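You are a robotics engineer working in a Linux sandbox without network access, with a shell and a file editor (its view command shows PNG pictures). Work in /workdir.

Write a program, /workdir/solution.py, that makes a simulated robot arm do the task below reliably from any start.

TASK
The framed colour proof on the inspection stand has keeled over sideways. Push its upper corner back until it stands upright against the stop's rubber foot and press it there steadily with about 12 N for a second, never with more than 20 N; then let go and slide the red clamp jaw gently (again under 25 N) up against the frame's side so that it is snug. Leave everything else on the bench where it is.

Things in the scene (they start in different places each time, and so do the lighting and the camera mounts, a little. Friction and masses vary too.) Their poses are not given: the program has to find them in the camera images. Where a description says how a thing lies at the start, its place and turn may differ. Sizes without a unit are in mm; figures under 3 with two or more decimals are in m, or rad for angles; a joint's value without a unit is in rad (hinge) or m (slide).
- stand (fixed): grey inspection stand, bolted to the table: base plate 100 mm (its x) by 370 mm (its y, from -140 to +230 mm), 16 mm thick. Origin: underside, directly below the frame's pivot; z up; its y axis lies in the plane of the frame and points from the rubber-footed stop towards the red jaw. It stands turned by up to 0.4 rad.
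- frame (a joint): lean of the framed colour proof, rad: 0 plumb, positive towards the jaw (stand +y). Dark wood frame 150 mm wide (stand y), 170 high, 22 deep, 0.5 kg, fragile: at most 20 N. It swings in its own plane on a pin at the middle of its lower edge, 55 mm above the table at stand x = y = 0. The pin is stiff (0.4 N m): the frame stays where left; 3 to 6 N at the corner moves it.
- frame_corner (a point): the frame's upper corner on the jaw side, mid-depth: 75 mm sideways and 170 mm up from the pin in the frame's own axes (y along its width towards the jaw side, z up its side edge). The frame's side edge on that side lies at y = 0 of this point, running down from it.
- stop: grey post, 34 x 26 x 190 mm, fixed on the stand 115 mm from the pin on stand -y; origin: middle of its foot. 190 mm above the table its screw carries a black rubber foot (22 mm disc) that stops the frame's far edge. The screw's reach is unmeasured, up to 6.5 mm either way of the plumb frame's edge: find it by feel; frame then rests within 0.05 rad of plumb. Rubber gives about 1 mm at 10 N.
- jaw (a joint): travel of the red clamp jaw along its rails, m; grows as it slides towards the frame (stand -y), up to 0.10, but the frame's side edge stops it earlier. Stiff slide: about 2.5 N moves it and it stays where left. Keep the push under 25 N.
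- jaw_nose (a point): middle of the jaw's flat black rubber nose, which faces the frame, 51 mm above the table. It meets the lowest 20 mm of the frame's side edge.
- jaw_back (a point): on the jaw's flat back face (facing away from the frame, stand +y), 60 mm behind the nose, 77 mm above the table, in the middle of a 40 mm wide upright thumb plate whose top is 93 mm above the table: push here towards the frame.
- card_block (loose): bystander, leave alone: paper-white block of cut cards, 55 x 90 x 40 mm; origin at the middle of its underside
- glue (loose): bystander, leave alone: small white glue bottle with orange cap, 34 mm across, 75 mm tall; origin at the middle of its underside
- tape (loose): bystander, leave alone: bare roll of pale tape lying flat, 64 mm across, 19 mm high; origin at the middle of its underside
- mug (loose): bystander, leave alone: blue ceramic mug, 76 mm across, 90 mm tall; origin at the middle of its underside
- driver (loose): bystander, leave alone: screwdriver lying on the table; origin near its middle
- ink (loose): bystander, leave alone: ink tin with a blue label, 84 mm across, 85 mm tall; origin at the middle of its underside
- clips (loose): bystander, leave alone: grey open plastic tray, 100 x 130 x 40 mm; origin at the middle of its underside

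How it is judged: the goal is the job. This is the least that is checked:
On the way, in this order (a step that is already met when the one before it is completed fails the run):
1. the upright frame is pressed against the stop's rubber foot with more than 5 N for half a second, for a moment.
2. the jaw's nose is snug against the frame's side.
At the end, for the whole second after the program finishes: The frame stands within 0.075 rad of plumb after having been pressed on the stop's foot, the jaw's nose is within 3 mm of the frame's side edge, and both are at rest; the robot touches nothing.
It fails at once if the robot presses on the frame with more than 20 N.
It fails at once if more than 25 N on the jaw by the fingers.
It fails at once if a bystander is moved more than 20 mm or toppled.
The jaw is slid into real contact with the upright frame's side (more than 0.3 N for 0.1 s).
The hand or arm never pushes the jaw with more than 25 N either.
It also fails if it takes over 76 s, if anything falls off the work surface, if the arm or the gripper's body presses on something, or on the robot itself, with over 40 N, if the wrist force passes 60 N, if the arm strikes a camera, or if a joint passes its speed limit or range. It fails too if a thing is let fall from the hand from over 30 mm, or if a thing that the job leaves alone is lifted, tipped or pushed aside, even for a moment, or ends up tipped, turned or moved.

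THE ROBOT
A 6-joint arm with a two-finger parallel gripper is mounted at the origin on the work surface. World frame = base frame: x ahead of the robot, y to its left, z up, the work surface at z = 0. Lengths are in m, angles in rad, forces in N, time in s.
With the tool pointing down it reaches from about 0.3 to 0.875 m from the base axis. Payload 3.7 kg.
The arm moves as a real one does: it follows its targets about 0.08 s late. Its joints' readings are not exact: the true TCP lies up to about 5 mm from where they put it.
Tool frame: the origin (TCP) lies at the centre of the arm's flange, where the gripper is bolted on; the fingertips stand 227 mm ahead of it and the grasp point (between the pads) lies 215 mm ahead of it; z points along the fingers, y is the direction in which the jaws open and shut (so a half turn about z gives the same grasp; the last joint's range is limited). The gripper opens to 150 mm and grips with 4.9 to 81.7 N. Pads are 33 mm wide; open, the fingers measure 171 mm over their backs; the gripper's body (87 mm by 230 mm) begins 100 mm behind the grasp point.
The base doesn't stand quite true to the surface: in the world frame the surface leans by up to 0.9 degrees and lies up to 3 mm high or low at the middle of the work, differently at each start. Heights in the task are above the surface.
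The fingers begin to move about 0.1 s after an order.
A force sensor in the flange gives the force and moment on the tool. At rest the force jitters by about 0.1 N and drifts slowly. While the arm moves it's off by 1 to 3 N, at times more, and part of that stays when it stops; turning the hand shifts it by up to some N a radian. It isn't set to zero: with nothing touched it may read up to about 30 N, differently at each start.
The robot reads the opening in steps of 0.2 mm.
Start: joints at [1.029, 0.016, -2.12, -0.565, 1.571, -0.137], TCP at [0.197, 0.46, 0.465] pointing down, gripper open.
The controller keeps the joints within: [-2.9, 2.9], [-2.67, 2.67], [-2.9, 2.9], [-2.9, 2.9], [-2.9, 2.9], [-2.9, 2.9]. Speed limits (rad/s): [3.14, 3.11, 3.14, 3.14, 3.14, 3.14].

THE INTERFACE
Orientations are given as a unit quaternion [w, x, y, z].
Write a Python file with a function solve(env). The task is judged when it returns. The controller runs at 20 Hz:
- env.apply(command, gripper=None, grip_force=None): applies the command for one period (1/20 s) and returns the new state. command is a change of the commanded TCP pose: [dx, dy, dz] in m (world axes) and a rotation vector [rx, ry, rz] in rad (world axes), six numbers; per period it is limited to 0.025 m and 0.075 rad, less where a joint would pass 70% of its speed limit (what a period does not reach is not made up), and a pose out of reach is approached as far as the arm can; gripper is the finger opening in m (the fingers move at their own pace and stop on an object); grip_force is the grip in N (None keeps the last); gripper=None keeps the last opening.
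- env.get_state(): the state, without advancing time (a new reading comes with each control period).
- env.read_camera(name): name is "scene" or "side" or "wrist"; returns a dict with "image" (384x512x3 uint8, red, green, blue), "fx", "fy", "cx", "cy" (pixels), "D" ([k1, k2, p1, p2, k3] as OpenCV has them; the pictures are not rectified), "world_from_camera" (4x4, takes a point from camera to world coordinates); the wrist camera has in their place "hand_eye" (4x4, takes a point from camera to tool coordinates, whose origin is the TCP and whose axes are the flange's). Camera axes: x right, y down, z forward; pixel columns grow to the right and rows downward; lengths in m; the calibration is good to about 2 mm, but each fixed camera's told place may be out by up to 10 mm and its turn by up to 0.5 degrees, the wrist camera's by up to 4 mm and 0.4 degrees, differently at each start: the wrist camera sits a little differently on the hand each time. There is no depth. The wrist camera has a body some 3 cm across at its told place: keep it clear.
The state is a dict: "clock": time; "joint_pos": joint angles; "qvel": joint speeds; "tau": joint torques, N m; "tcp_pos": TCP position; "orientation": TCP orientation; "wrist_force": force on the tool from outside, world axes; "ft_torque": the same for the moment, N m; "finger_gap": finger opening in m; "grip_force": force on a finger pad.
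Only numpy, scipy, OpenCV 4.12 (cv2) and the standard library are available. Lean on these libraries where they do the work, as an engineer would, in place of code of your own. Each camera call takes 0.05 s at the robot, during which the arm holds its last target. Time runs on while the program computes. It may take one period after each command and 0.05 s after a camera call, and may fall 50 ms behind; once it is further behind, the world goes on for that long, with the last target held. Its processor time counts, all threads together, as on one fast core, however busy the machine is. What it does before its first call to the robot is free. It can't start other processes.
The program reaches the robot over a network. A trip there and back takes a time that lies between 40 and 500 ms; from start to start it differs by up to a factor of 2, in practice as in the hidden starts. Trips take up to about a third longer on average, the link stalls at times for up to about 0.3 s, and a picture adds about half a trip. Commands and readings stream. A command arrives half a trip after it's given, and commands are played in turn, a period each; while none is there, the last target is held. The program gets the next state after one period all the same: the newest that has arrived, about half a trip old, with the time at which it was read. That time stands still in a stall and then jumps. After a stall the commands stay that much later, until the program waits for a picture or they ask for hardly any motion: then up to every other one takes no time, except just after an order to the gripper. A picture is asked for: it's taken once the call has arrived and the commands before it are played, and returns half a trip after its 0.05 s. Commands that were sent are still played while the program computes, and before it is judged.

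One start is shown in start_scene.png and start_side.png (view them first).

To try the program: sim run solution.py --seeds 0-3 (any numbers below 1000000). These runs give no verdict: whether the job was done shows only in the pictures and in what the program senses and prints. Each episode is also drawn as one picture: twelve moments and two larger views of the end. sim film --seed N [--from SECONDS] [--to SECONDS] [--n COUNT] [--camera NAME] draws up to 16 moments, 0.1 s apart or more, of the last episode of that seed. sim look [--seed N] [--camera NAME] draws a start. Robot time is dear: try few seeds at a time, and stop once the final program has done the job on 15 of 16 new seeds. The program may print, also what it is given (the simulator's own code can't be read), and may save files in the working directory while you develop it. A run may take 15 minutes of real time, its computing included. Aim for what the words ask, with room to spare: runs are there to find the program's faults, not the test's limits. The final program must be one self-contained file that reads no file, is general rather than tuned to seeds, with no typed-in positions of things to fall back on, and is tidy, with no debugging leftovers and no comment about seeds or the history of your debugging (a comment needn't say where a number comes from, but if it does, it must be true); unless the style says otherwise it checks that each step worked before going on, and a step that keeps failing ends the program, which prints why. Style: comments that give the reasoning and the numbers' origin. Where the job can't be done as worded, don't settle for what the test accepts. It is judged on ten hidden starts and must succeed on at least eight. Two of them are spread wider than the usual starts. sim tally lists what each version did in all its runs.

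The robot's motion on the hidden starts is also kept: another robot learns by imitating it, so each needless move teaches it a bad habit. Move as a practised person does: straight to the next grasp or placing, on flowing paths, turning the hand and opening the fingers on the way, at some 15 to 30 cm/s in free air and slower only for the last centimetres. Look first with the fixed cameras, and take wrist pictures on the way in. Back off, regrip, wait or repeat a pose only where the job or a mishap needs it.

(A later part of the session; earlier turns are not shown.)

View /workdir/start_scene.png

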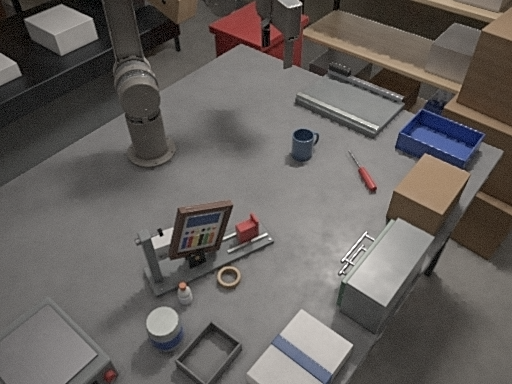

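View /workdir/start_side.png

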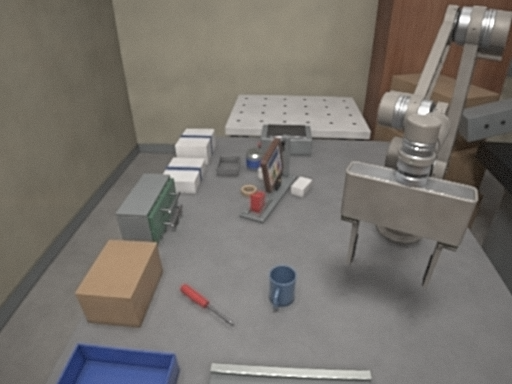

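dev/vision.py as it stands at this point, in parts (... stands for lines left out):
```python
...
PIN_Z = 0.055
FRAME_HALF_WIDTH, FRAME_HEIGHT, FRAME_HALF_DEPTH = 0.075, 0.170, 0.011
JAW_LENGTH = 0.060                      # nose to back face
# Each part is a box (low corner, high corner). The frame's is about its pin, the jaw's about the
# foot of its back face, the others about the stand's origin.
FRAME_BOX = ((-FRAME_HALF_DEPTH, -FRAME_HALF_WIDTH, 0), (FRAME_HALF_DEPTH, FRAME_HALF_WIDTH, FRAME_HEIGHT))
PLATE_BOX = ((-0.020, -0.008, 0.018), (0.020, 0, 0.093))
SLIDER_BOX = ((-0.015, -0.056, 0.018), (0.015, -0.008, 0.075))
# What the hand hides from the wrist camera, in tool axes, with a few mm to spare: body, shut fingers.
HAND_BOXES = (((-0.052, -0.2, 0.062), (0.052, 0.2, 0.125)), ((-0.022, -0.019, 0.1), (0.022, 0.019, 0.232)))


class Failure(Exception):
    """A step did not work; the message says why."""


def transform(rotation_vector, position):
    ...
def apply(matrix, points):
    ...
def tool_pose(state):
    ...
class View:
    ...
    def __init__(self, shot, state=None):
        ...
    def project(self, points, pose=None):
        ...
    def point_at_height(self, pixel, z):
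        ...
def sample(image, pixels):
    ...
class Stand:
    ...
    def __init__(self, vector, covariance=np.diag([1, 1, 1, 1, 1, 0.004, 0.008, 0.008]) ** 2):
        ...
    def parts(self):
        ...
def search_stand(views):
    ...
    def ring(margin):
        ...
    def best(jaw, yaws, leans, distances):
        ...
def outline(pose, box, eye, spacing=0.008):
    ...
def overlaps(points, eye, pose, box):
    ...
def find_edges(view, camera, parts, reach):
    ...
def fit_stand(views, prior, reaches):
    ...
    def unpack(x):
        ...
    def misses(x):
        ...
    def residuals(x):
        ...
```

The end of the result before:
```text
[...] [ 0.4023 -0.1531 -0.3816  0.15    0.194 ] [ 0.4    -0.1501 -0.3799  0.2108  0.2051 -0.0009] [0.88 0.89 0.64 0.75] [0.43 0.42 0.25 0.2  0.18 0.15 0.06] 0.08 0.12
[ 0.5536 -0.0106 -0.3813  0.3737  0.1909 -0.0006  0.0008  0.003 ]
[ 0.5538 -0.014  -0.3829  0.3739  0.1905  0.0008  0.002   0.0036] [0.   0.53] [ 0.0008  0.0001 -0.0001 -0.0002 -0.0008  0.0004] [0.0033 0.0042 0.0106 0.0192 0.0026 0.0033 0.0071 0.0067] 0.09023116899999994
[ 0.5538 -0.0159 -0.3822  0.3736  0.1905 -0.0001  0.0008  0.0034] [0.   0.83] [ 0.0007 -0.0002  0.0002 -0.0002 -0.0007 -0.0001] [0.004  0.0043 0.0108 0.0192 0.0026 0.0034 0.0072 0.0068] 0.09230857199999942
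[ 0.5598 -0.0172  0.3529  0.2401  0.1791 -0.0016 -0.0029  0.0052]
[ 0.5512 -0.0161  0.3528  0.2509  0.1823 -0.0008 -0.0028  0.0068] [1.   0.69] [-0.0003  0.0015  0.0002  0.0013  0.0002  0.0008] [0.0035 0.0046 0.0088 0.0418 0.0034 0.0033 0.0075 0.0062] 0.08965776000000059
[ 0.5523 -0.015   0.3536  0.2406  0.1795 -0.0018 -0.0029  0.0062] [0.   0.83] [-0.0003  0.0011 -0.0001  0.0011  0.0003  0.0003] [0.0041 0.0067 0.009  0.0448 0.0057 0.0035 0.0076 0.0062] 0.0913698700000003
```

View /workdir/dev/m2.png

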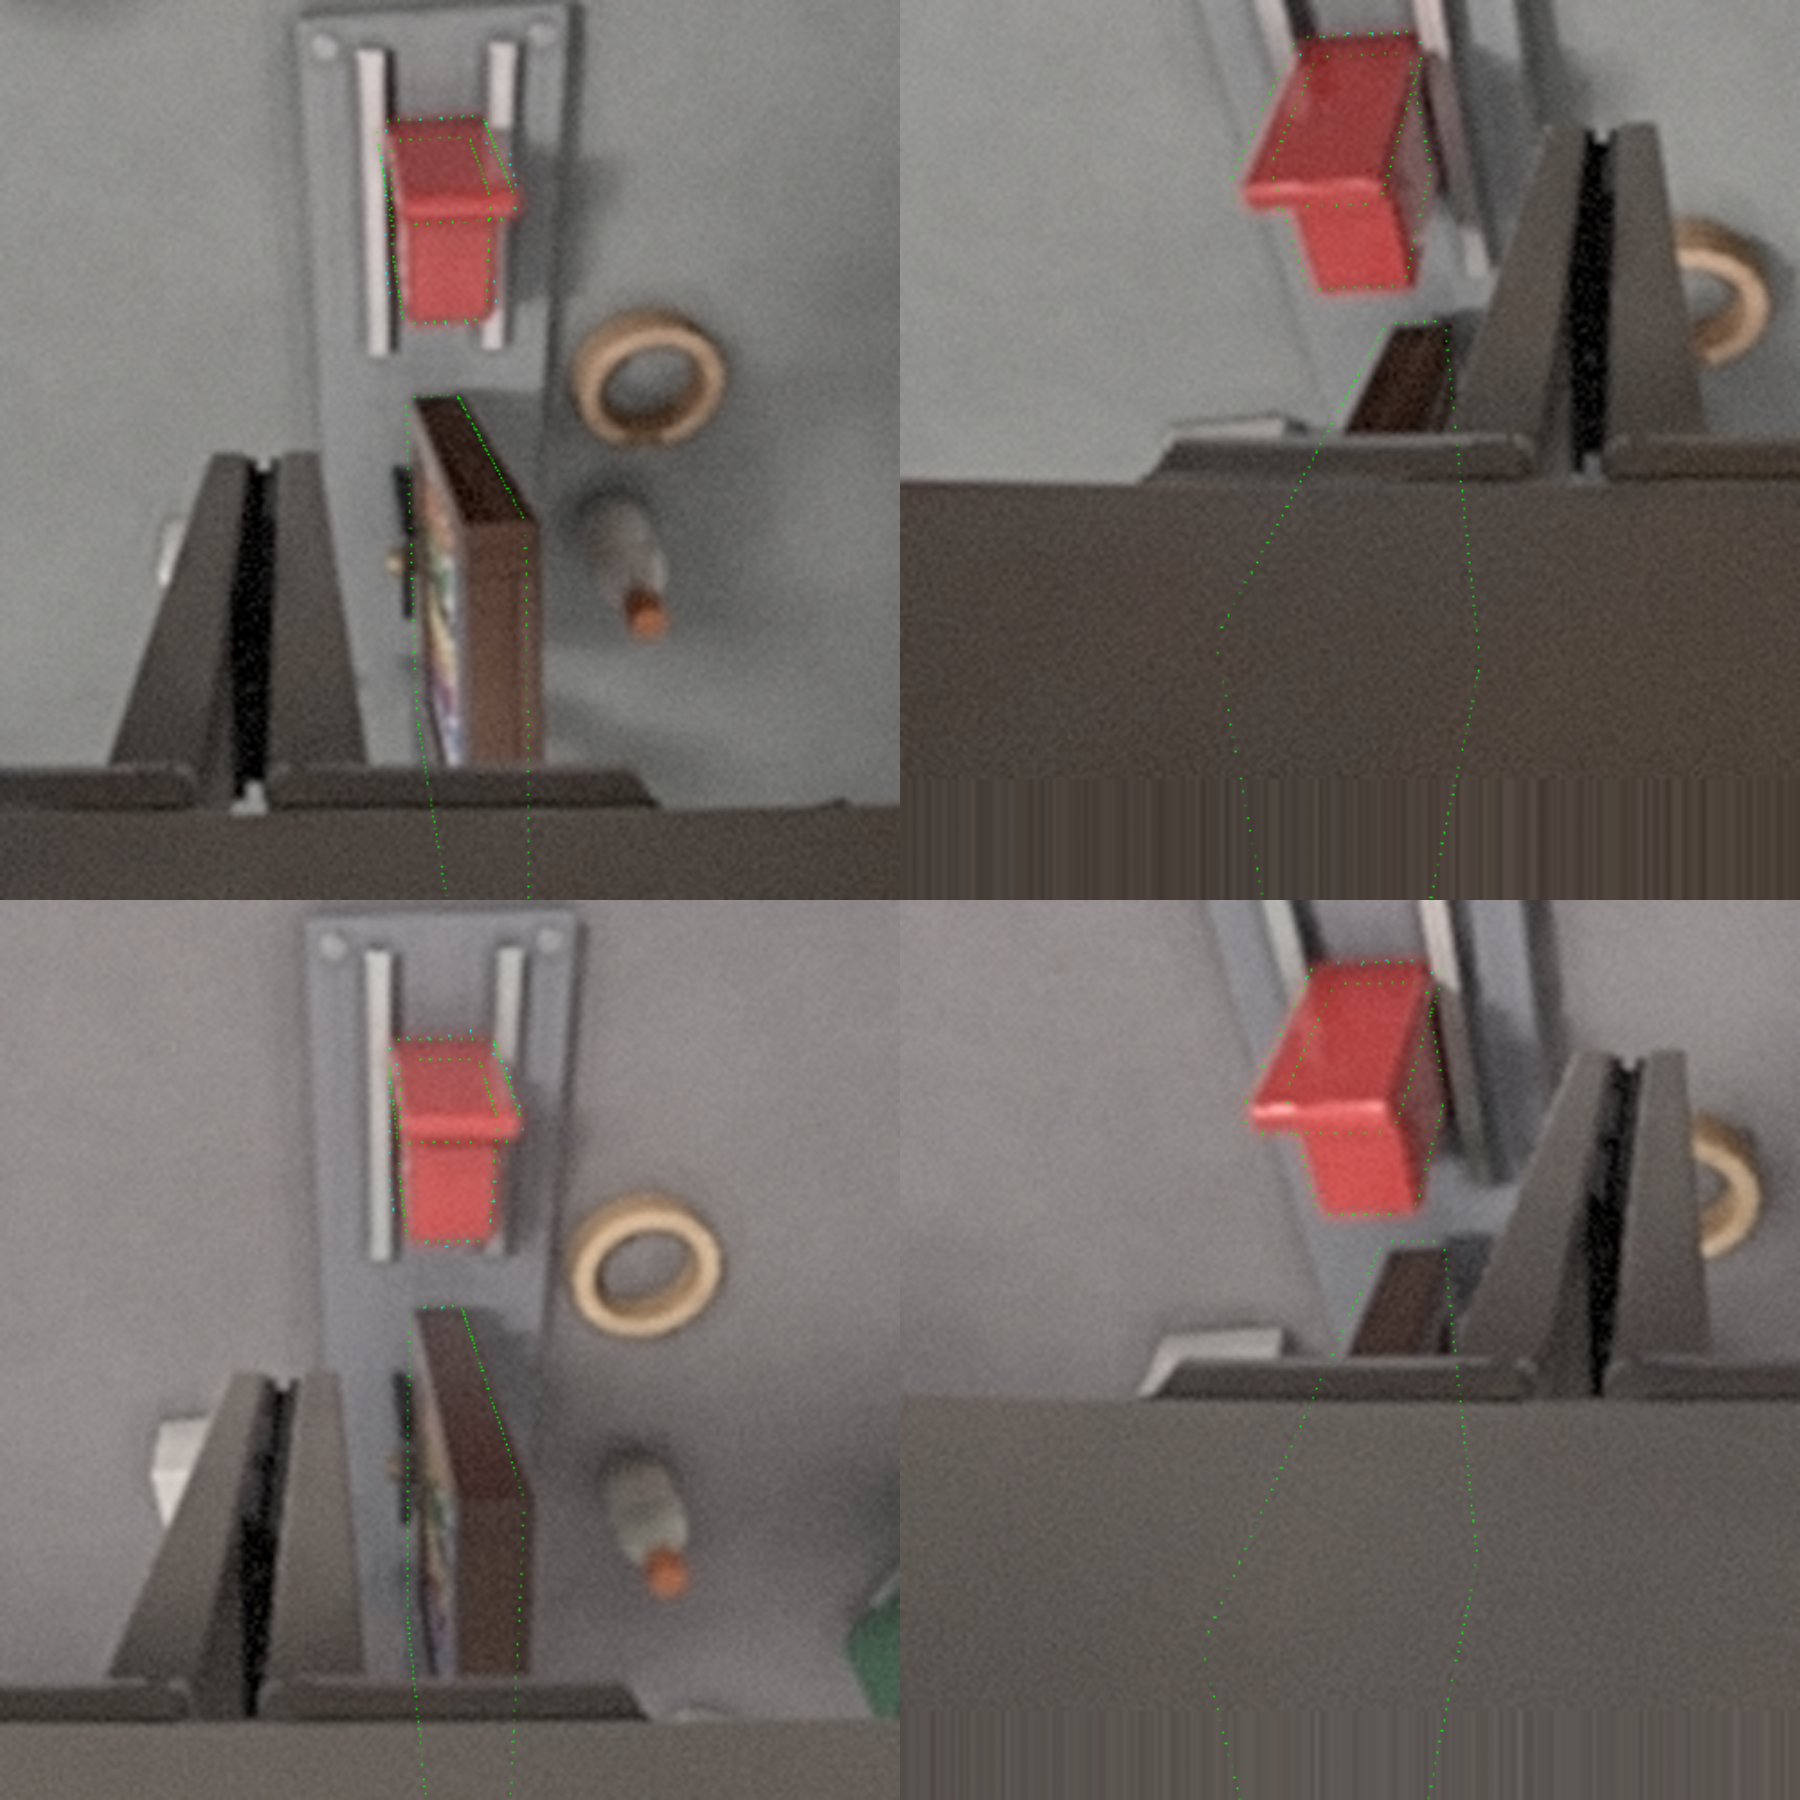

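```bash
cd /workdir; sed -i 's/((-0.052, -0.2, 0.062), (0.052, 0.2, 0.125))/((-0.3, -0.3, 0.105), (0.023, 0.3, 0.112))/; s/((-0.022, -0.019, 0.1), (0.022, 0.019, 0.232))/((-0.022, -0.017, 0.105), (0.022, 0.017, 0.232))/' dev/vision.py
export OMP_NUM_THREADS=1 OPENBLAS_NUM_THREADS=1; python3 dev/dims.py; python3 dev/tv.py | tail -6
```

View /workdir/dev/m2.png

```text
[-0.0001 -0.0006 -0.0004 -0.0038] [-0.02   -0.0086  0.0176  0.02    0.      0.093 ] [-0.0153 -0.0555  0.0173  0.0153 -0.0086  0.0761]
[-0.0001 -0.0007 -0.     -0.004 ] [-0.02   -0.0093  0.0176  0.02    0.      0.093 ] [-0.0153 -0.0554  0.0172  0.0153 -0.0093  0.0764]
[-0.     -0.0005  0.0001 -0.0041] [-0.02   -0.0098  0.0177  0.02    0.      0.093 ] [-0.0153 -0.0553  0.0171  0.0153 -0.0098  0.0766]
[-0.     -0.0003  0.0001 -0.0042] [-0.02   -0.0101  0.0178  0.02    0.      0.093 ] [-0.0152 -0.0552  0.0169  0.0152 -0.0101  0.0768]
[ 0.5536 -0.0106 -0.3813  0.3737  0.1909 -0.0006  0.0008  0.003 ]
[ 0.5562 -0.0147 -0.3775  0.3709  0.1906  0.0017  0.0033  0.0099] [0.75 0.53] [ 0.0014  0.0012  0.0023 -0.0005 -0.0007  0.0007] [0.003  0.0038 0.0066 0.0159 0.0019 0.0031 0.0068 0.0057] 0.11590461200000002
[ 0.5573 -0.0176 -0.3808  0.374   0.1909  0.0007  0.0005  0.003 ] [1.   0.88] [ 0.0009 -0.0007  0.0002 -0.0007 -0.0008  0.0003] [0.0034 0.0037 0.0083 0.0184 0.0019 0.0028 0.0069 0.0065] 0.10095581299999967
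[ 0.5598 -0.0172  0.3529  0.2401  0.1791 -0.0016 -0.0029  0.0052]
[ 0.5525 -0.0146  0.3603  0.2428  0.1801 -0.0006 -0.0053  0.0086] [0.8  0.67] [-0.0001  0.0016  0.0028  0.0009  0.0003  0.0008] [0.0034 0.0044 0.0069 0.028  0.0031 0.0032 0.0073 0.0055] 0.08279945700000013
[ 0.5558 -0.0176  0.3538  0.2508  0.1838 -0.0014 -0.0041  0.005 ] [1.   0.85] [ 0.      0.0006 -0.0001  0.0007  0.0003  0.0004] [0.003  0.0049 0.0083 0.0403 0.003  0.003  0.0072 0.0061] 0.08712359999999997
```

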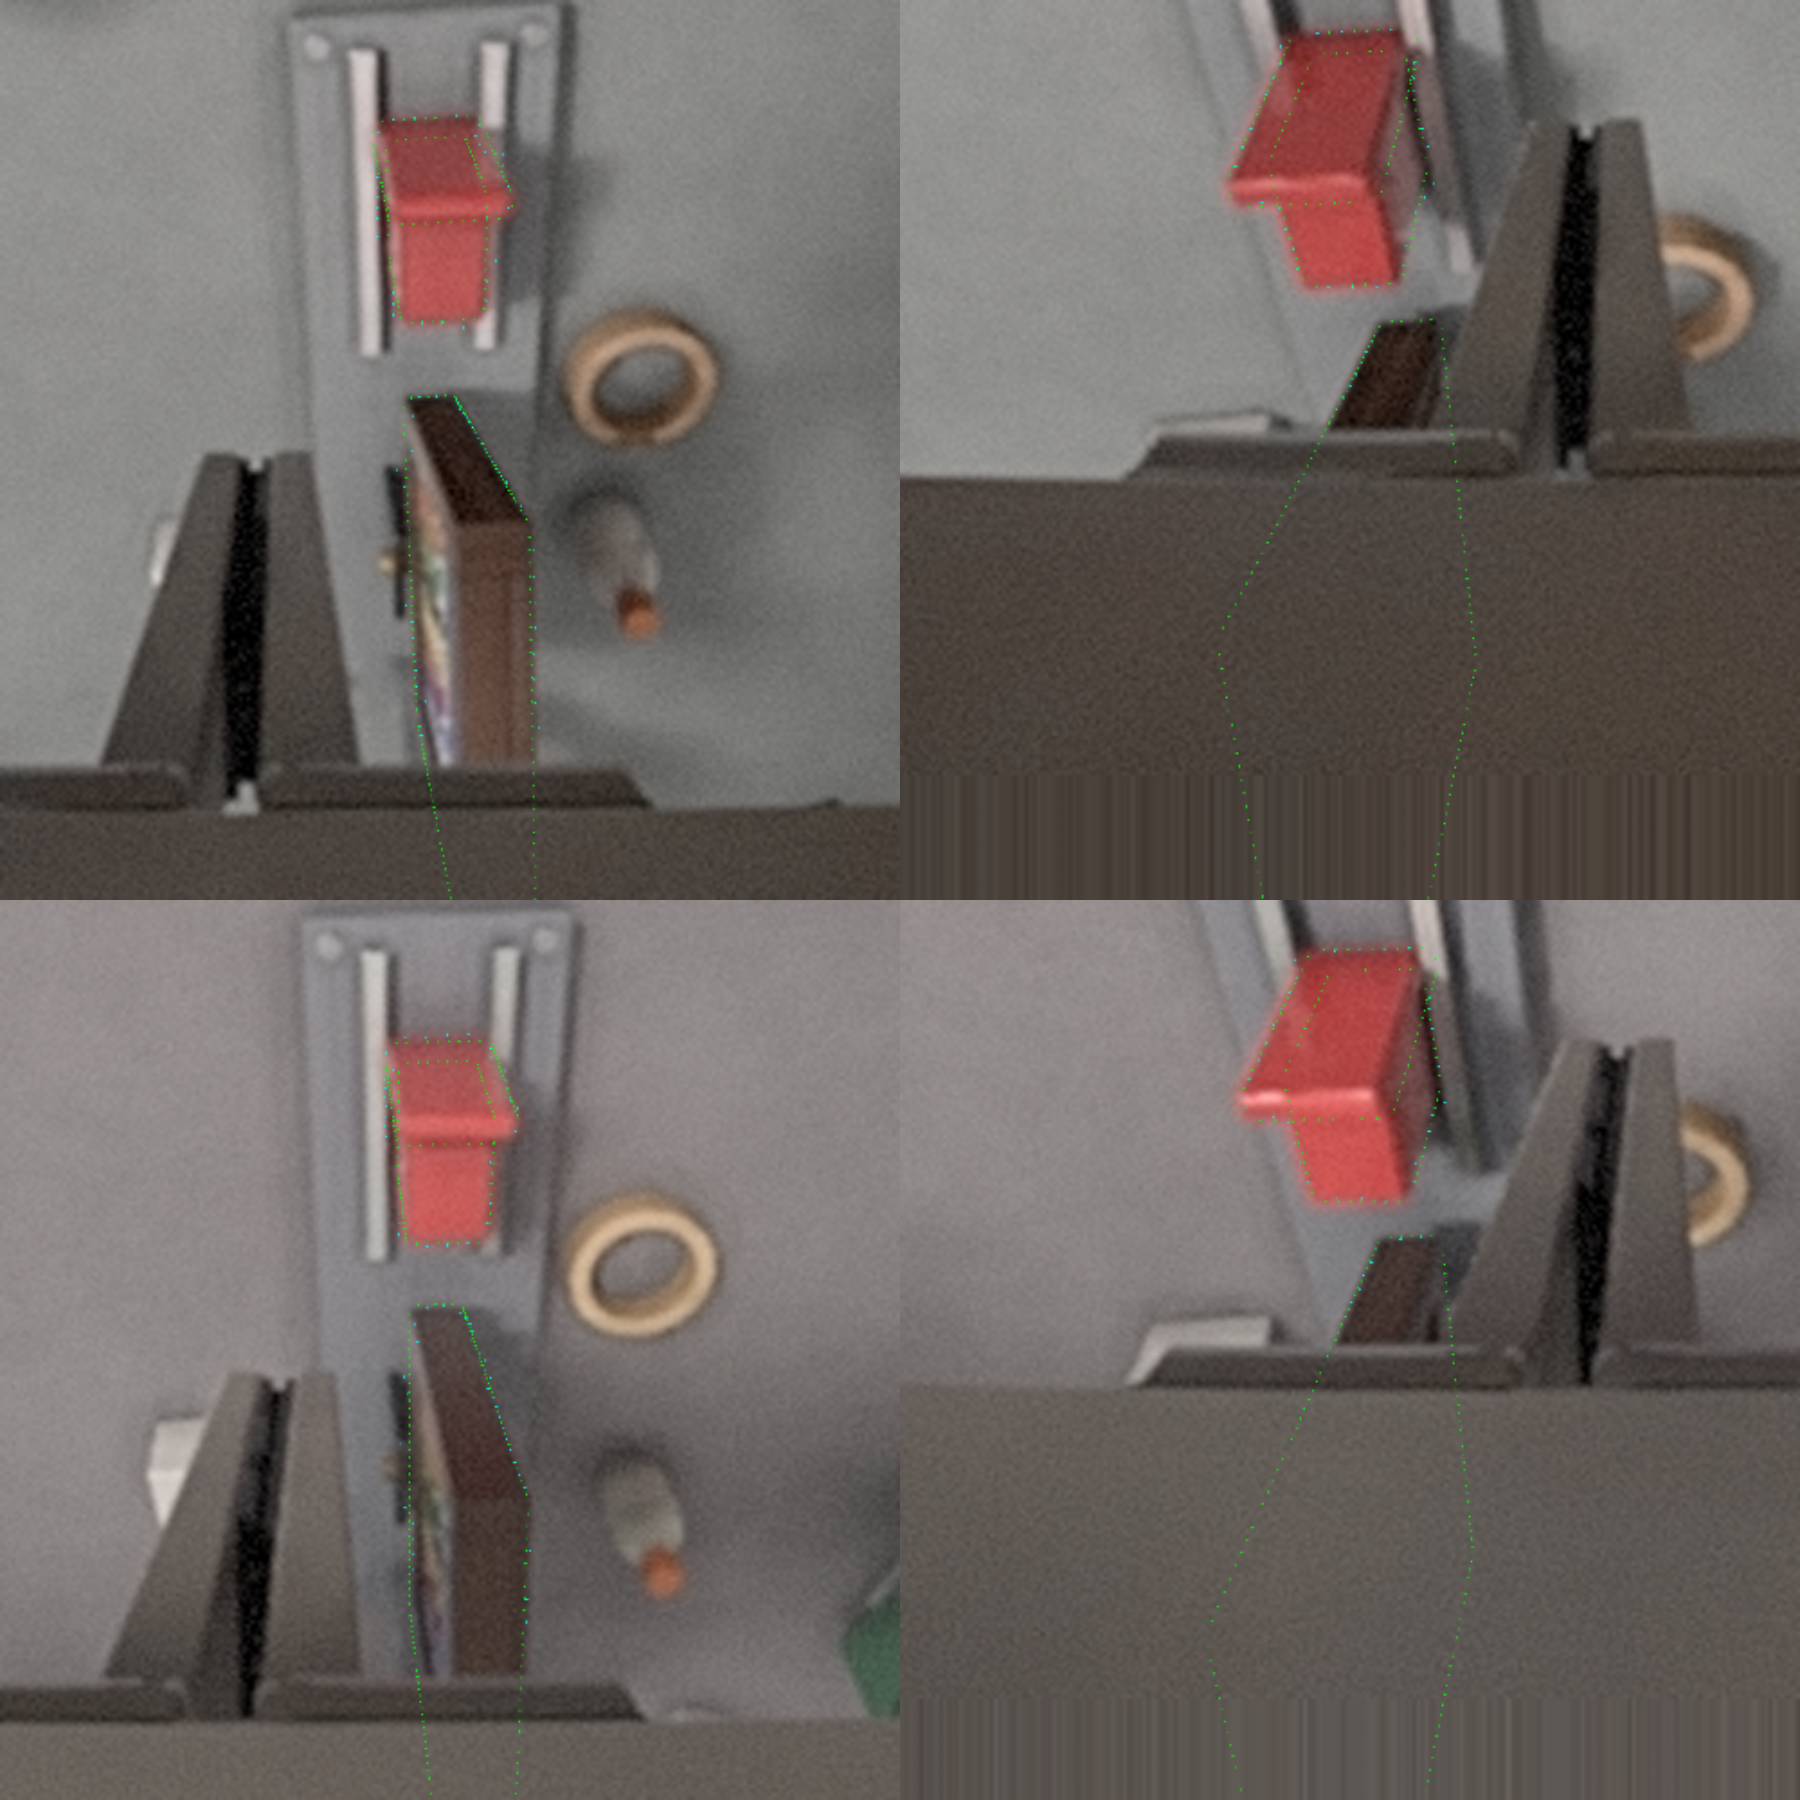

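```bash
cd /workdir; sed -i 's/^PLATE_BOX = .*/PLATE_BOX = ((-0.020, -0.010, 0.017), (0.020, 0, 0.093))/; s/^SLIDER_BOX = .*/SLIDER_BOX = ((-0.015, -0.055, 0.017), (0.015, -0.010, 0.077))/' dev/vision.py
cat > dev/motion0.py <<'E'

PERIOD=.05
TIP=np.array([-.0165,0,.227]); TILT=np.radians(20)
class Arm:
    def __init__(s,env):
        s.env=env; s.state=env.get_state(); s.rotation,p=tool_pose(s.state); s.tip=p+s.rotation.apply(TIP); s.log=[]; s.tag=''
        s.tare()
    def tare(s): s.zero=np.r_[s.state['wrist_force'],s.state['ft_torque']]
    def step(s,tip,rotation=None):
        rotation=s.rotation if rotation is None else rotation
        d=tip-rotation.apply(TIP)-s.tip+s.rotation.apply(TIP)
        s.state=s.env.apply(np.r_[d,(rotation*s.rotation.inv()).as_rotvec()],gripper=0.); s.tip,s.rotation=tip,rotation
        r,p=tool_pose(s.state)
        s.log.append((s.tag,s.state['clock'],tip,p+r.apply(TIP),s.force(),s.state['wrist_force']-s.zero[:3]))
    def force(s):
        f,m=s.rotation.inv().apply((np.r_[s.state['wrist_force'],s.state['ft_torque']]-s.zero).reshape(2,3))
        return s.rotation.apply([(m[1]+TIP[0]*f[2])/TIP[2],-m[0]/TIP[2],f[2]])
    def go(s,pts,T,rot=None):
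        P=np.vstack([s.tip,pts]); r0=s.rotation; rv=np.zeros(3) if rot is None else (rot*r0.inv()).as_rotvec()
        for u in np.linspace(0,1,int(T*20)+1)[1:]:
            u=u*u*(3-2*u); Q=P
            while len(Q)>1: Q=Q[:-1]*(1-u)+Q[1:]*u
            s.step(Q[0],Rotation.from_rotvec(rv*u)*r0)
def fp(l,off=0): return np.array([0,(.075+off)*np.cos(l)+.155*np.sin(l),.055-(.075+off)*np.sin(l)+.155*np.cos(l)])
def solve(env):
    import pickle
    arm=Arm(env); d={n:env.read_camera(n) for n in ('scene','side')}
    V=[View(d['scene']),View(d['side'])]; st=fit_stand(V,search_stand(V)[0][0],[7,5,3])[0]
    R=Rotation.from_matrix(st.pose[:3,:3]@np.array([[0,np.cos(TILT),-np.sin(TILT)],[1,0,0],[0,-np.sin(TILT),-np.cos(TILT)]]).T)
    W=lambda p:apply(st.pose,np.array(p,float))
    arm.go([W([-.06,fp(st.lean)[1]+.05,.265])],2.3,R)
    d['wrist']=env.read_camera('wrist'); d['st']=arm.state=env.get_state(); print(st.vector.round(4))
    st,sh=fit_stand([View(d['wrist'],d['st'])],st,[14,10,6,3])[:2]; print(st.vector.round(4),sh)
    arm.step(arm.tip); arm.tare(); arm.tag='in'
    arm.go(W([fp(st.lean,.04),fp(st.lean,.015)]),1.)
    l=st.lean+.015/.155; n=st.pose[:3,1]; arm.go([W(fp(l))],.4); arm.tag='push'
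    while l>-.12 and arm.force()@n<10:
        l-=(.025 if l>.11 else .004)*PERIOD/.155; arm.step(W(fp(l)))
    print('lean',l); arm.tag='hold'
    for i in range(25): arm.step(arm.tip)
    arm.tag='move'; j=st.jaw_y
    arm.go(W([fp(l,.08),[0,j+.06,.09],[0,j+.012,.077]]),1.5); y=j+.012; arm.tag='jaw'
    while y>.12 and arm.force()@n<6.5:
        y-=(.025 if y>.148 else .003)*PERIOD; arm.step(W([0,y,.077]))
    print('jaw',y); arm.tag='hold2'
    for i in range(15): arm.step(arm.tip)
    arm.tag='out'; arm.go(W([[0,y+.02,.08],[0,y+.04,.13]]),.8)
    for i in range(6): arm.step(arm.tip)
    d['log']=arm.log; d['pose']=st.pose
    pickle.dump(d,open('/workdir/dev/data/run0_%d.pkl'%round(st.vector[0]*1e4),'wb'))
E
cat dev/head.py dev/vision.py dev/motion0.py > dev/try0.py; sim run dev/try0.py --seeds 0-1
cat > dev/pl.py <<'E'
import pickle,sys,numpy as np
np.set_printoptions(precision=2,suppress=True,linewidth=170,floatmode='fixed')
d=pickle.load(open(sys.argv[1],'rb')); I=np.linalg.inv(d['pose']); R=I[:3,:3]
L=d['log']
for i,(tag,t,c,m,f,w) in enumerate(L):
    near=any(x[0].startswith('hold') for x in L[i:i+16])
    if tag and (near and (not tag.startswith('hold') or not L[i-10][0].startswith('hold')) or i%4==0): print(tag,'%.2f'%t,(R@c+I[:3,3])*1e3,R@(m-c)*1e3,R@f,R@w)
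E
python3 dev/pl.py $(ls dev/data/run0* | head -1)
```

```text
seed 0: ran (21.93 s)
  peaks (forces smoothed over 0.04 s; joint_speed as a share of its limit): {'wrist_N': 17.38, 'joint_speed': 0.18}
  printed:
    [ 0.5537 -0.0111 -0.3822  0.3734  0.1904 -0.0007  0.0012  0.0028]
    [ 0.5571 -0.0161 -0.3797  0.3695  0.1901  0.0011  0.0031  0.0096] [[0.77083333 0.63157895]]
    lean 0.025971005908655857
    jaw 0.13464843897224102
seed 1: ran (24.59 s, 0.05 s of it while the program computed)
  peaks (forces smoothed over 0.04 s; joint_speed as a share of its limit): {'wrist_N': 11.57, 'joint_speed': 0.3}
  printed:
    [ 0.56   -0.0176  0.3545  0.2427  0.1791 -0.0015 -0.0026  0.0048]
    [ 5.541e-01 -1.580e-02  3.661e-01  2.461e-01  1.809e-01 -2.000e-04
     -5.300e-03  8.500e-03] [[0.86538462 0.575     ]]
    lean -0.04071995231852586
    jaw 0.13195734425266514
seed 0 drawn, picture: /workdir/pics/film_16_0.png
seed 1 drawn, picture: /workdir/pics/film_16_1.png
2 run
in 2.93 [-51.44 156.18 258.84] [-2.89  0.74  5.53] [-0.10  0.14  0.18] [-0.41 -0.15  0.28]
in 3.14 [-33.46 152.65 230.63] [-13.30   3.80  25.37] [-0.23  0.62  1.43] [-0.12 -0.14  1.70]
in 3.33 [-13.61 145.06 200.41] [-15.25   7.41  24.68] [-0.05 -0.05 -0.28] [-0.88 -0.12 -0.26]
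in 3.52 [ -2.54 134.73 185.09] [-9.10  9.84 11.20] [ 0.14  0.04 -0.28] [ 0.26 -0.10 -0.23]
in 3.73 [ -0.04 126.39 183.14] [-2.58  7.21 -0.47] [ 0.06 -0.25 -0.59] [ 0.48 -0.37 -0.55]
in 3.94 [  0.00 124.68 182.22] [0.02 1.21 1.61] [-0.01  0.02  0.31] [ 0.20 -0.79  0.60]
in 4.14 [  0.00 123.10 176.96] [1.34 1.67 6.41] [0.02 0.33 0.67] [ 0.40 -0.07  0.82]
push 4.34 [  0.00 120.78 177.73] [ 0.09  2.63 -1.16] [-0.09  0.16 -0.00] [-0.29 -0.34  0.18]
push 4.54 [ -0.00 116.75 181.56] [-0.23  3.58 -3.66] [-0.00 -0.16 -0.29] [-0.05 -0.68 -0.10]
push 4.74 [  0.00 112.61 185.26] [ 0.22  3.50 -2.40] [-0.03  0.02  0.01] [ 0.55 -0.59  0.23]
push 4.93 [  0.00 108.35 188.83] [ 0.20  3.78 -2.34] [-0.10 -0.01  0.18] [-0.25 -0.71  0.44]
push 5.14 [  0.00 103.98 192.25] [ 0.09  4.52 -2.69] [ 1.55  2.49 -2.09] [ 2.16  1.25 -1.64]
push 5.33 [  0.00  99.50 195.54] [ 0.11  4.34 -2.40] [ 1.14  2.28 -2.28] [ 1.10  1.90 -2.14]
push 5.53 [  0.00  94.91 198.67] [ 0.12  4.17 -2.12] [ 0.86  2.44 -2.22] [ 1.40  1.28 -1.79]
push 5.72 [ -0.00  91.22 201.04] [ 0.13  3.34 -1.44] [ 0.72  2.18 -2.36] [ 0.52  1.40 -2.07]
push 5.93 [  0.00  90.47 201.51] [0.15 0.78 0.27] [ 0.20  2.02 -2.10] [ 0.06  1.22 -1.81]
push 6.13 [  0.00  89.71 201.98] [0.16 1.01 0.10] [ 0.09  2.18 -1.80] [ 0.09  1.64 -1.60]
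push 6.33 [  0.00  88.95 202.44] [0.17 1.00 0.12] [ 0.02  2.26 -1.91] [-0.56  2.14 -1.87]
push 6.54 [ -0.00  88.19 202.90] [0.17 0.98 0.13] [ 0.02  2.16 -1.98] [-0.20  1.68 -1.81]
push 6.72 [  0.00  87.42 203.35] [0.17 1.05 0.09] [ 0.04  2.18 -1.74] [ 0.07  1.28 -1.41]
push 6.93 [  0.00  86.66 203.80] [0.17 1.03 0.11] [-0.08  1.99 -2.00] [ 0.37  1.67 -1.89]
push 7.14 [  0.00  85.89 204.24] [0.18 1.00 0.14] [ 0.03  2.04 -1.95] [ 0.31  1.10 -1.61]
push 7.33 [  0.00  85.12 204.68] [0.18 1.04 0.12] [-0.05  1.98 -1.99] [-0.02  1.16 -1.70]
push 7.53 [ -0.00  84.34 205.12] [0.19 1.04 0.14] [-0.17  1.93 -2.10] [-0.42  1.27 -1.86]
push 7.73 [  0.00  83.57 205.55] [0.19 1.05 0.14] [-0.18  2.20 -1.68] [ 0.08  1.16 -1.31]
push 7.93 [  0.00  82.79 205.98] [0.19 1.05 0.15] [-0.19  2.10 -1.70] [ 0.11  0.85 -1.25]
push 8.13 [  0.00  82.01 206.41] [0.19 1.05 0.16] [-0.14  2.18 -1.60] [ 0.31  0.94 -1.15]
push 8.33 [  0.00  81.22 206.83] [0.20 1.05 0.16] [-0.24  2.13 -1.61] [ 0.15  0.79 -1.12]
push 8.53 [  0.00  80.44 207.25] [0.20 1.06 0.17] [-0.25  2.23 -1.51] [-0.25  1.10 -1.11]
push 8.74 [  0.00  79.65 207.66] [0.20 1.03 0.19] [-0.18  2.15 -1.68] [-0.14  1.06 -1.28]
push 8.94 [  0.00  78.86 208.07] [0.20 1.02 0.19] [-0.13  2.24 -1.57] [-0.52  1.22 -1.20]
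push 9.13 [  0.00  78.07 208.47] [0.20 1.06 0.18] [-0.09  2.12 -1.76] [-0.26  1.04 -1.37]
push 9.34 [  0.00  77.28 208.88] [0.20 1.03 0.20] [-0.10  2.12 -1.57] [-0.26  1.28 -1.27]
push 9.54 [  0.00  76.48 209.27] [0.20 1.03 0.20] [-0.07  2.07 -1.71] [ 0.18  1.28 -1.43]
push 9.73 [  0.00  75.69 209.67] [0.20 1.06 0.20] [-0.09  2.32 -1.20] [ 0.15  1.36 -0.85]
push 9.93 [  0.00  74.89 210.05] [0.20 1.07 0.19] [-0.17  2.20 -1.50] [-0.10  1.50 -1.25]
push 10.14 [  0.00  74.09 210.44] [0.20 1.03 0.21] [-0.08  2.09 -1.59] [-0.09  0.81 -1.12]
push 10.33 [ -0.00  73.28 210.82] [0.20 1.07 0.20] [ 0.01  2.00 -1.92] [ 0.11  0.92 -1.52]
push 10.54 [  0.00  72.48 211.19] [0.20 1.04 0.22] [ 0.01  1.95 -1.65] [ 0.20  1.09 -1.33]
push 10.72 [ -0.00  71.67 211.57] [0.20 1.10 0.19] [-0.02  1.91 -2.00] [ 0.36  0.81 -1.60]
push 10.79 [ -0.00  71.47 211.66] [0.20 1.04 0.22] [ 0.03  2.03 -1.54] [ 0.46  0.84 -1.11]
push 10.83 [  0.00  71.27 211.75] [0.20 1.07 0.21] [-0.01  1.93 -1.85] [ 0.57  0.86 -1.46]
push 10.88 [  0.00  71.06 211.84] [0.20 1.07 0.21] [-0.04  1.98 -1.71] [ 0.92  0.66 -1.23]
push 10.94 [  0.00  70.86 211.93] [0.20 1.12 0.18] [ 0.02  2.71 -1.82] [ 0.64  1.61 -1.42]
push 10.99 [  0.00  70.66 212.03] [0.20 1.28 0.08] [-0.06  3.23 -2.12] [ 0.90  2.09 -1.71]
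push 11.03 [  0.00  70.46 212.12] [0.20 1.45 0.00] [-0.03  4.09 -1.97] [ 0.81  2.98 -1.56]
push 11.08 [  0.00  70.25 212.21] [ 0.20  1.61 -0.08] [-0.00  5.00 -1.88] [ 0.62  3.87 -1.47]
push 11.14 [  0.00  70.05 212.30] [ 0.20  1.76 -0.16] [-0.03  5.95 -2.60] [ 0.88  4.67 -2.14]
push 11.19 [ -0.00  69.85 212.39] [ 0.20  1.93 -0.24] [-0.08  6.78 -2.42] [ 0.70  5.53 -1.97]
push 11.23 [ -0.00  69.65 212.48] [ 0.20  2.11 -0.33] [-0.13  7.27 -2.57] [ 0.40  5.71 -2.01]
push 11.28 [  0.00  69.44 212.57] [ 0.20  2.29 -0.42] [-0.20  7.94 -2.70] [ 0.52  6.18 -2.06]
push 11.33 [  0.00  69.24 212.66] [ 0.20  2.47 -0.51] [-0.28  8.56 -2.65] [ 0.37  7.04 -2.10]
push 11.38 [ -0.00  69.04 212.75] [ 0.21  2.65 -0.60] [-0.30  9.20 -2.65] [ 0.62  7.48 -2.03]
push 11.43 [  0.00  68.83 212.84] [ 0.21  2.83 -0.68] [-0.37  9.82 -2.71] [ 0.11  8.28 -2.15]
push 11.49 [ -0.00  68.63 212.92] [ 0.21  3.01 -0.77] [-0.42 10.62 -2.88] [ 0.27  8.71 -2.19]
hold 11.53 [ -0.00  68.63 212.92] [ 0.21  2.99 -0.77] [-0.54 11.20 -2.80] [ 0.25  9.06 -2.03]
hold 11.58 [ -0.00  68.63 212.92] [ 0.21  2.97 -0.77] [-0.60 11.82 -2.77] [ 0.40  9.79 -2.03]
hold 11.64 [ -0.00  68.63 212.92] [ 0.22  2.96 -0.76] [-0.72 12.27 -2.92] [ 0.19 10.22 -2.17]
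hold 11.69 [ -0.00  68.63 212.92] [ 0.21  2.96 -0.76] [-0.66 12.26 -2.99] [ 0.04 10.28 -2.28]
hold 11.72 [ -0.00  68.63 212.92] [ 0.21  2.96 -0.76] [-0.61 12.32 -2.89] [ 0.05 10.23 -2.13]
hold 11.79 [ -0.00  68.63 212.92] [ 0.21  2.96 -0.76] [-0.57 12.12 -3.04] [ 0.07 10.16 -2.33]
hold 11.83 [ -0.00  68.63 212.92] [ 0.21  2.96 -0.76] [-0.58 12.18 -2.99] [ 0.07 10.28 -2.31]
hold 11.89 [ -0.00  68.63 212.92] [ 0.21  2.96 -0.76] [-0.68 12.19 -3.04] [ 0.27 10.12 -2.29]
hold 11.94 [ -0.00  68.63 212.92] [ 0.21  2.96 -0.76] [-0.60 12.28 -2.98] [ 0.00 10.26 -2.24]
hold 11.99 [ -0.00  68.63 212.92] [ 0.21  2.96 -0.76] [-0.61 12.33 -2.93] [ 0.23  9.94 -2.06]
hold 12.14 [ -0.00  68.63 212.92] [ 0.21  2.96 -0.76] [-0.60 12.23 -3.05] [-0.08 10.31 -2.35]
hold 12.33 [ -0.00  68.63 212.92] [ 0.21  2.96 -0.76] [-0.66 12.27 -2.97] [ 0.02 10.11 -2.19]
hold 12.54 [ -0.00  68.63 212.92] [ 0.22  2.96 -0.76] [-0.59 12.28 -3.11] [ 0.03 10.26 -2.38]
hold 12.74 [ -0.00  68.63 212.92] [ 0.21  2.96 -0.76] [-0.61 12.26 -2.88] [-0.00 10.14 -2.11]
move 12.93 [ -0.00  80.35 212.51] [ 0.11 -8.62 -0.27] [ 2.12  6.87 -4.97] [ 2.85  5.16 -4.35]
move 13.14 [  0.00 111.01 204.00] [  0.78 -25.78   9.32] [-0.05  0.15  1.03] [ 0.24 -1.11  1.48]
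move 13.32 [  0.00 150.98 178.83] [  1.26 -34.07  25.50] [-0.13 -0.01  0.24] [ 1.01 -1.05  0.62]
move 13.54 [  0.00 186.33 141.21] [  1.54 -25.67  32.69] [-0.07  0.48  0.88] [-0.08 -0.52  1.24]
move 13.73 [  0.00 204.56 105.71] [  1.25 -12.68  30.68] [-0.03  0.44  0.24] [ 0.29 -0.25  0.49]
move 13.93 [  0.00 203.45  84.46] [ 0.77  2.61 18.74] [-0.10  0.15 -0.32] [ 0.12 -0.11 -0.23]
move 14.14 [  0.00 194.62  77.55] [0.59 8.26 5.51] [-0.03  0.43  0.30] [ 0.19 -0.30  0.56]
jaw 14.33 [  0.00 190.36  77.00] [0.51 3.90 1.43] [-0.02  0.01  0.18] [-0.45 -1.19  0.62]
jaw 14.53 [ -0.00 185.36  77.00] [0.71 4.48 1.37] [-0.06  0.13  0.10] [-0.02 -0.17  0.21]
jaw 14.74 [  0.00 180.36  77.00] [0.34 4.20 0.79] [0.06 0.25 0.55] [ 0.18 -0.80  0.93]
jaw 14.94 [  0.00 175.36  77.00] [0.38 4.77 0.59] [-0.84  2.97  2.21] [-1.24  2.54  2.37]
jaw 15.13 [  0.00 170.36  77.00] [0.34 4.66 0.56] [-0.40  3.00  2.25] [-0.73  1.39  2.84]
jaw 15.34 [ -0.00 165.36  77.00] [0.30 4.28 0.54] [0.05 2.52 1.13] [0.20 1.66 1.44]
jaw 15.53 [  0.00 160.36  77.00] [0.27 4.43 0.52] [0.35 2.68 1.36] [0.42 2.02 1.60]
jaw 15.73 [  0.00 155.36  77.00] [0.25 4.85 0.51] [0.61 2.77 1.18] [0.50 2.55 1.26]
jaw 15.93 [ -0.00 150.36  77.00] [0.22 5.06 0.49] [0.87 2.97 1.43] [0.37 2.46 1.61]
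jaw 16.13 [  0.00 147.56  77.00] [0.20 2.82 0.47] [1.05 2.75 0.72] [0.42 1.68 1.11]
jaw 16.33 [  0.00 146.96  77.00] [0.18 0.84 0.46] [1.17 3.00 1.11] [0.99 2.10 1.44]
jaw 16.54 [  0.00 146.36  77.00] [0.18 1.06 0.47] [1.14 3.01 1.02] [0.67 2.15 1.33]
jaw 16.73 [ -0.00 145.76  77.00] [0.18 1.04 0.47] [1.17 3.12 1.08] [0.72 2.11 1.45]
jaw 16.94 [  0.00 145.16  77.00] [0.17 0.97 0.47] [1.18 3.05 0.95] [0.72 2.15 1.28]
jaw 17.14 [  0.00 144.56  77.00] [0.17 0.96 0.47] [1.21 3.00 0.70] [0.70 2.16 1.00]
jaw 17.33 [  0.00 143.96  77.00] [0.17 0.98 0.47] [1.24 2.90 0.51] [0.62 2.34 0.71]
jaw 17.52 [  0.00 143.36  77.00] [0.17 1.03 0.47] [1.16 2.87 0.45] [1.12 1.97 0.78]
jaw 17.73 [ -0.00 142.76  77.00] [0.17 0.98 0.48] [1.15 2.90 0.49] [1.14 2.36 0.69]
jaw 17.94 [  0.00 142.16  77.00] [0.17 0.95 0.47] [1.15 3.12 0.70] [1.14 2.50 0.93]
jaw 18.13 [ -0.00 141.56  77.00] [0.17 0.97 0.47] [1.04 3.16 0.52] [0.98 2.46 0.77]
jaw 18.34 [  0.00 140.96  77.00] [0.17 0.95 0.48] [1.08 3.07 0.50] [1.15 2.01 0.88]
jaw 18.54 [  0.00 140.36  77.00] [0.17 0.94 0.48] [1.12 3.07 0.44] [0.78 2.08 0.79]
jaw 18.73 [ -0.00 139.76  77.00] [0.17 0.97 0.48] [ 1.11  2.82 -0.09] [0.88 1.43 0.42]
jaw 18.94 [  0.00 139.16  77.00] [0.16 0.94 0.48] [ 1.05  2.90 -0.14] [0.89 1.29 0.44]
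jaw 19.14 [ -0.00 138.56  77.00] [0.16 0.93 0.48] [ 1.12  2.78 -0.20] [0.91 1.11 0.41]
jaw 19.34 [  0.00 137.96  77.00] [0.17 0.95 0.48] [ 0.99  2.73 -0.37] [1.06 1.40 0.12]
jaw 19.52 [ -0.00 137.36  77.00] [0.17 1.00 0.48] [ 0.94  2.59 -0.73] [ 0.88  0.82 -0.09]
jaw 19.73 [ -0.00 136.76  77.00] [0.17 0.99 0.47] [ 0.95  2.71 -0.41] [0.55 1.30 0.10]
jaw 19.93 [  0.00 136.16  77.00] [0.17 0.99 0.47] [ 0.81  2.71 -0.54] [0.53 1.17 0.02]
jaw 20.14 [ -0.00 135.56  77.00] [0.17 0.96 0.47] [ 0.94  2.67 -0.65] [ 0.40  1.41 -0.19]
jaw 20.33 [  0.00 134.96  77.00] [0.17 0.99 0.47] [ 0.88  2.63 -1.01] [ 0.55  1.54 -0.62]
jaw 20.53 [  0.00 134.36  77.00] [0.17 0.99 0.47] [ 0.79  2.67 -0.87] [ 0.71  1.35 -0.39]
jaw 20.63 [  0.00 134.06  77.00] [0.17 0.99 0.47] [ 0.91  2.59 -0.81] [ 0.73  1.05 -0.25]
jaw 20.68 [  0.00 133.91  77.00] [0.17 0.99 0.47] [ 0.86  2.73 -0.56] [0.60 1.05 0.05]
jaw 20.74 [ -0.00 133.76  77.00] [0.17 0.96 0.47] [ 0.86  2.77 -0.52] [0.51 1.18 0.06]
jaw 20.79 [  0.00 133.61  77.00] [0.17 0.96 0.47] [ 0.76  2.87 -0.34] [0.52 1.32 0.22]
jaw 20.83 [  0.00 133.46  77.00] [0.17 0.99 0.47] [ 0.79  2.75 -0.71] [ 0.30  0.85 -0.02]
jaw 20.88 [ -0.00 133.31  77.00] [0.17 0.99 0.47] [ 0.78  2.63 -0.93] [ 0.36  1.04 -0.36]
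jaw 20.93 [  0.00 133.16  77.00] [0.17 0.98 0.47] [ 0.87  2.66 -0.86] [ 0.54  1.06 -0.28]
jaw 20.99 [  0.00 133.01  77.00] [0.17 0.96 0.47] [ 0.83  2.69 -0.97] [ 0.75  1.17 -0.41]
jaw 21.02 [  0.00 132.86  77.00] [0.17 1.02 0.47] [ 0.72  2.76 -0.76] [ 0.61  1.14 -0.17]
jaw 21.08 [  0.00 132.71  77.00] [0.17 1.00 0.47] [ 0.70  2.73 -0.73] [ 0.45  1.16 -0.16]
jaw 21.13 [  0.00 132.56  77.00] [0.19 1.10 0.44] [ 0.55  3.62 -0.26] [0.31 1.98 0.33]
jaw 21.19 [  0.00 132.41  77.00] [0.21 1.22 0.43] [0.25 4.49 0.09] [0.26 2.75 0.72]
jaw 21.24 [ -0.00 132.26  77.00] [0.22 1.34 0.41] [-0.07  5.24  0.38] [0.14 3.26 1.09]
jaw 21.28 [ -0.00 132.11  77.00] [0.22 1.46 0.40] [-0.20  5.98  0.60] [-0.16  4.08  1.29]
jaw 21.34 [  0.00 131.96  77.00] [0.24 1.59 0.38] [-0.60  6.61  1.05] [-0.75  5.04  1.62]
hold2 21.38 [  0.00 131.96  77.00] [0.25 1.57 0.37] [-0.83  7.20  1.44] [-0.88  5.24  2.15]
hold2 21.44 [  0.00 131.96  77.00] [0.26 1.55 0.36] [-1.14  7.97  1.97] [-1.37  6.15  2.63]
hold2 21.48 [  0.00 131.96  77.00] [0.27 1.54 0.35] [-1.47  8.45  2.32] [-1.43  6.73  2.94]
hold2 21.54 [  0.00 131.96  77.00] [0.27 1.53 0.34] [-1.55  8.73  2.47] [-1.48  6.74  3.19]
hold2 21.58 [  0.00 131.96  77.00] [0.27 1.53 0.35] [-1.52  8.70  2.39] [-1.34  6.73  3.11]
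hold2 21.63 [  0.00 131.96  77.00] [0.27 1.53 0.35] [-1.52  8.80  2.64] [-1.33  6.63  3.42]
hold2 21.68 [  0.00 131.96  77.00] [0.27 1.53 0.35] [-1.54  8.66  2.40] [-1.52  6.77  3.09]
hold2 21.74 [  0.00 131.96  77.00] [0.27 1.53 0.35] [-1.51  8.66  2.43] [-1.75  6.84  3.09]
hold2 21.78 [  0.00 131.96  77.00] [0.27 1.53 0.34] [-1.52  8.66  2.38] [-1.51  6.83  3.05]
hold2 21.84 [  0.00 131.96  77.00] [0.27 1.53 0.34] [-1.56  8.69  2.53] [-1.70  6.93  3.16]
hold2 21.94 [  0.00 131.96  77.00] [0.27 1.53 0.34] [-1.59  8.68  2.48] [-1.59  6.58  3.24]
out 22.12 [  0.00 132.41  77.07] [0.27 1.08 0.27] [-1.54  8.75  2.45] [-1.63  6.79  3.16]
out 22.34 [  0.00 141.23  80.92] [ 0.19 -7.58 -3.56] [0.59 3.64 1.16] [0.64 2.09 1.72]
out 22.53 [  0.00 155.69  97.10] [ -1.30 -14.38 -16.41] [-0.06 -0.16 -0.39] [-0.00 -0.93 -0.11]
out 22.74 [  0.00 168.27 121.17] [ -0.60 -11.20 -21.74] [ 0.01 -0.19 -0.60] [ 0.20 -1.64 -0.07]
out 22.94 [ -0.00 171.96 130.00] [ 0.54 -2.91 -5.63] [0.01 0.62 1.28] [ 0.46 -0.13  1.56]
out 23.13 [ -0.00 171.96 130.00] [0.78 0.22 1.79] [-0.06  0.25  0.24] [-0.13 -0.54  0.53]
```

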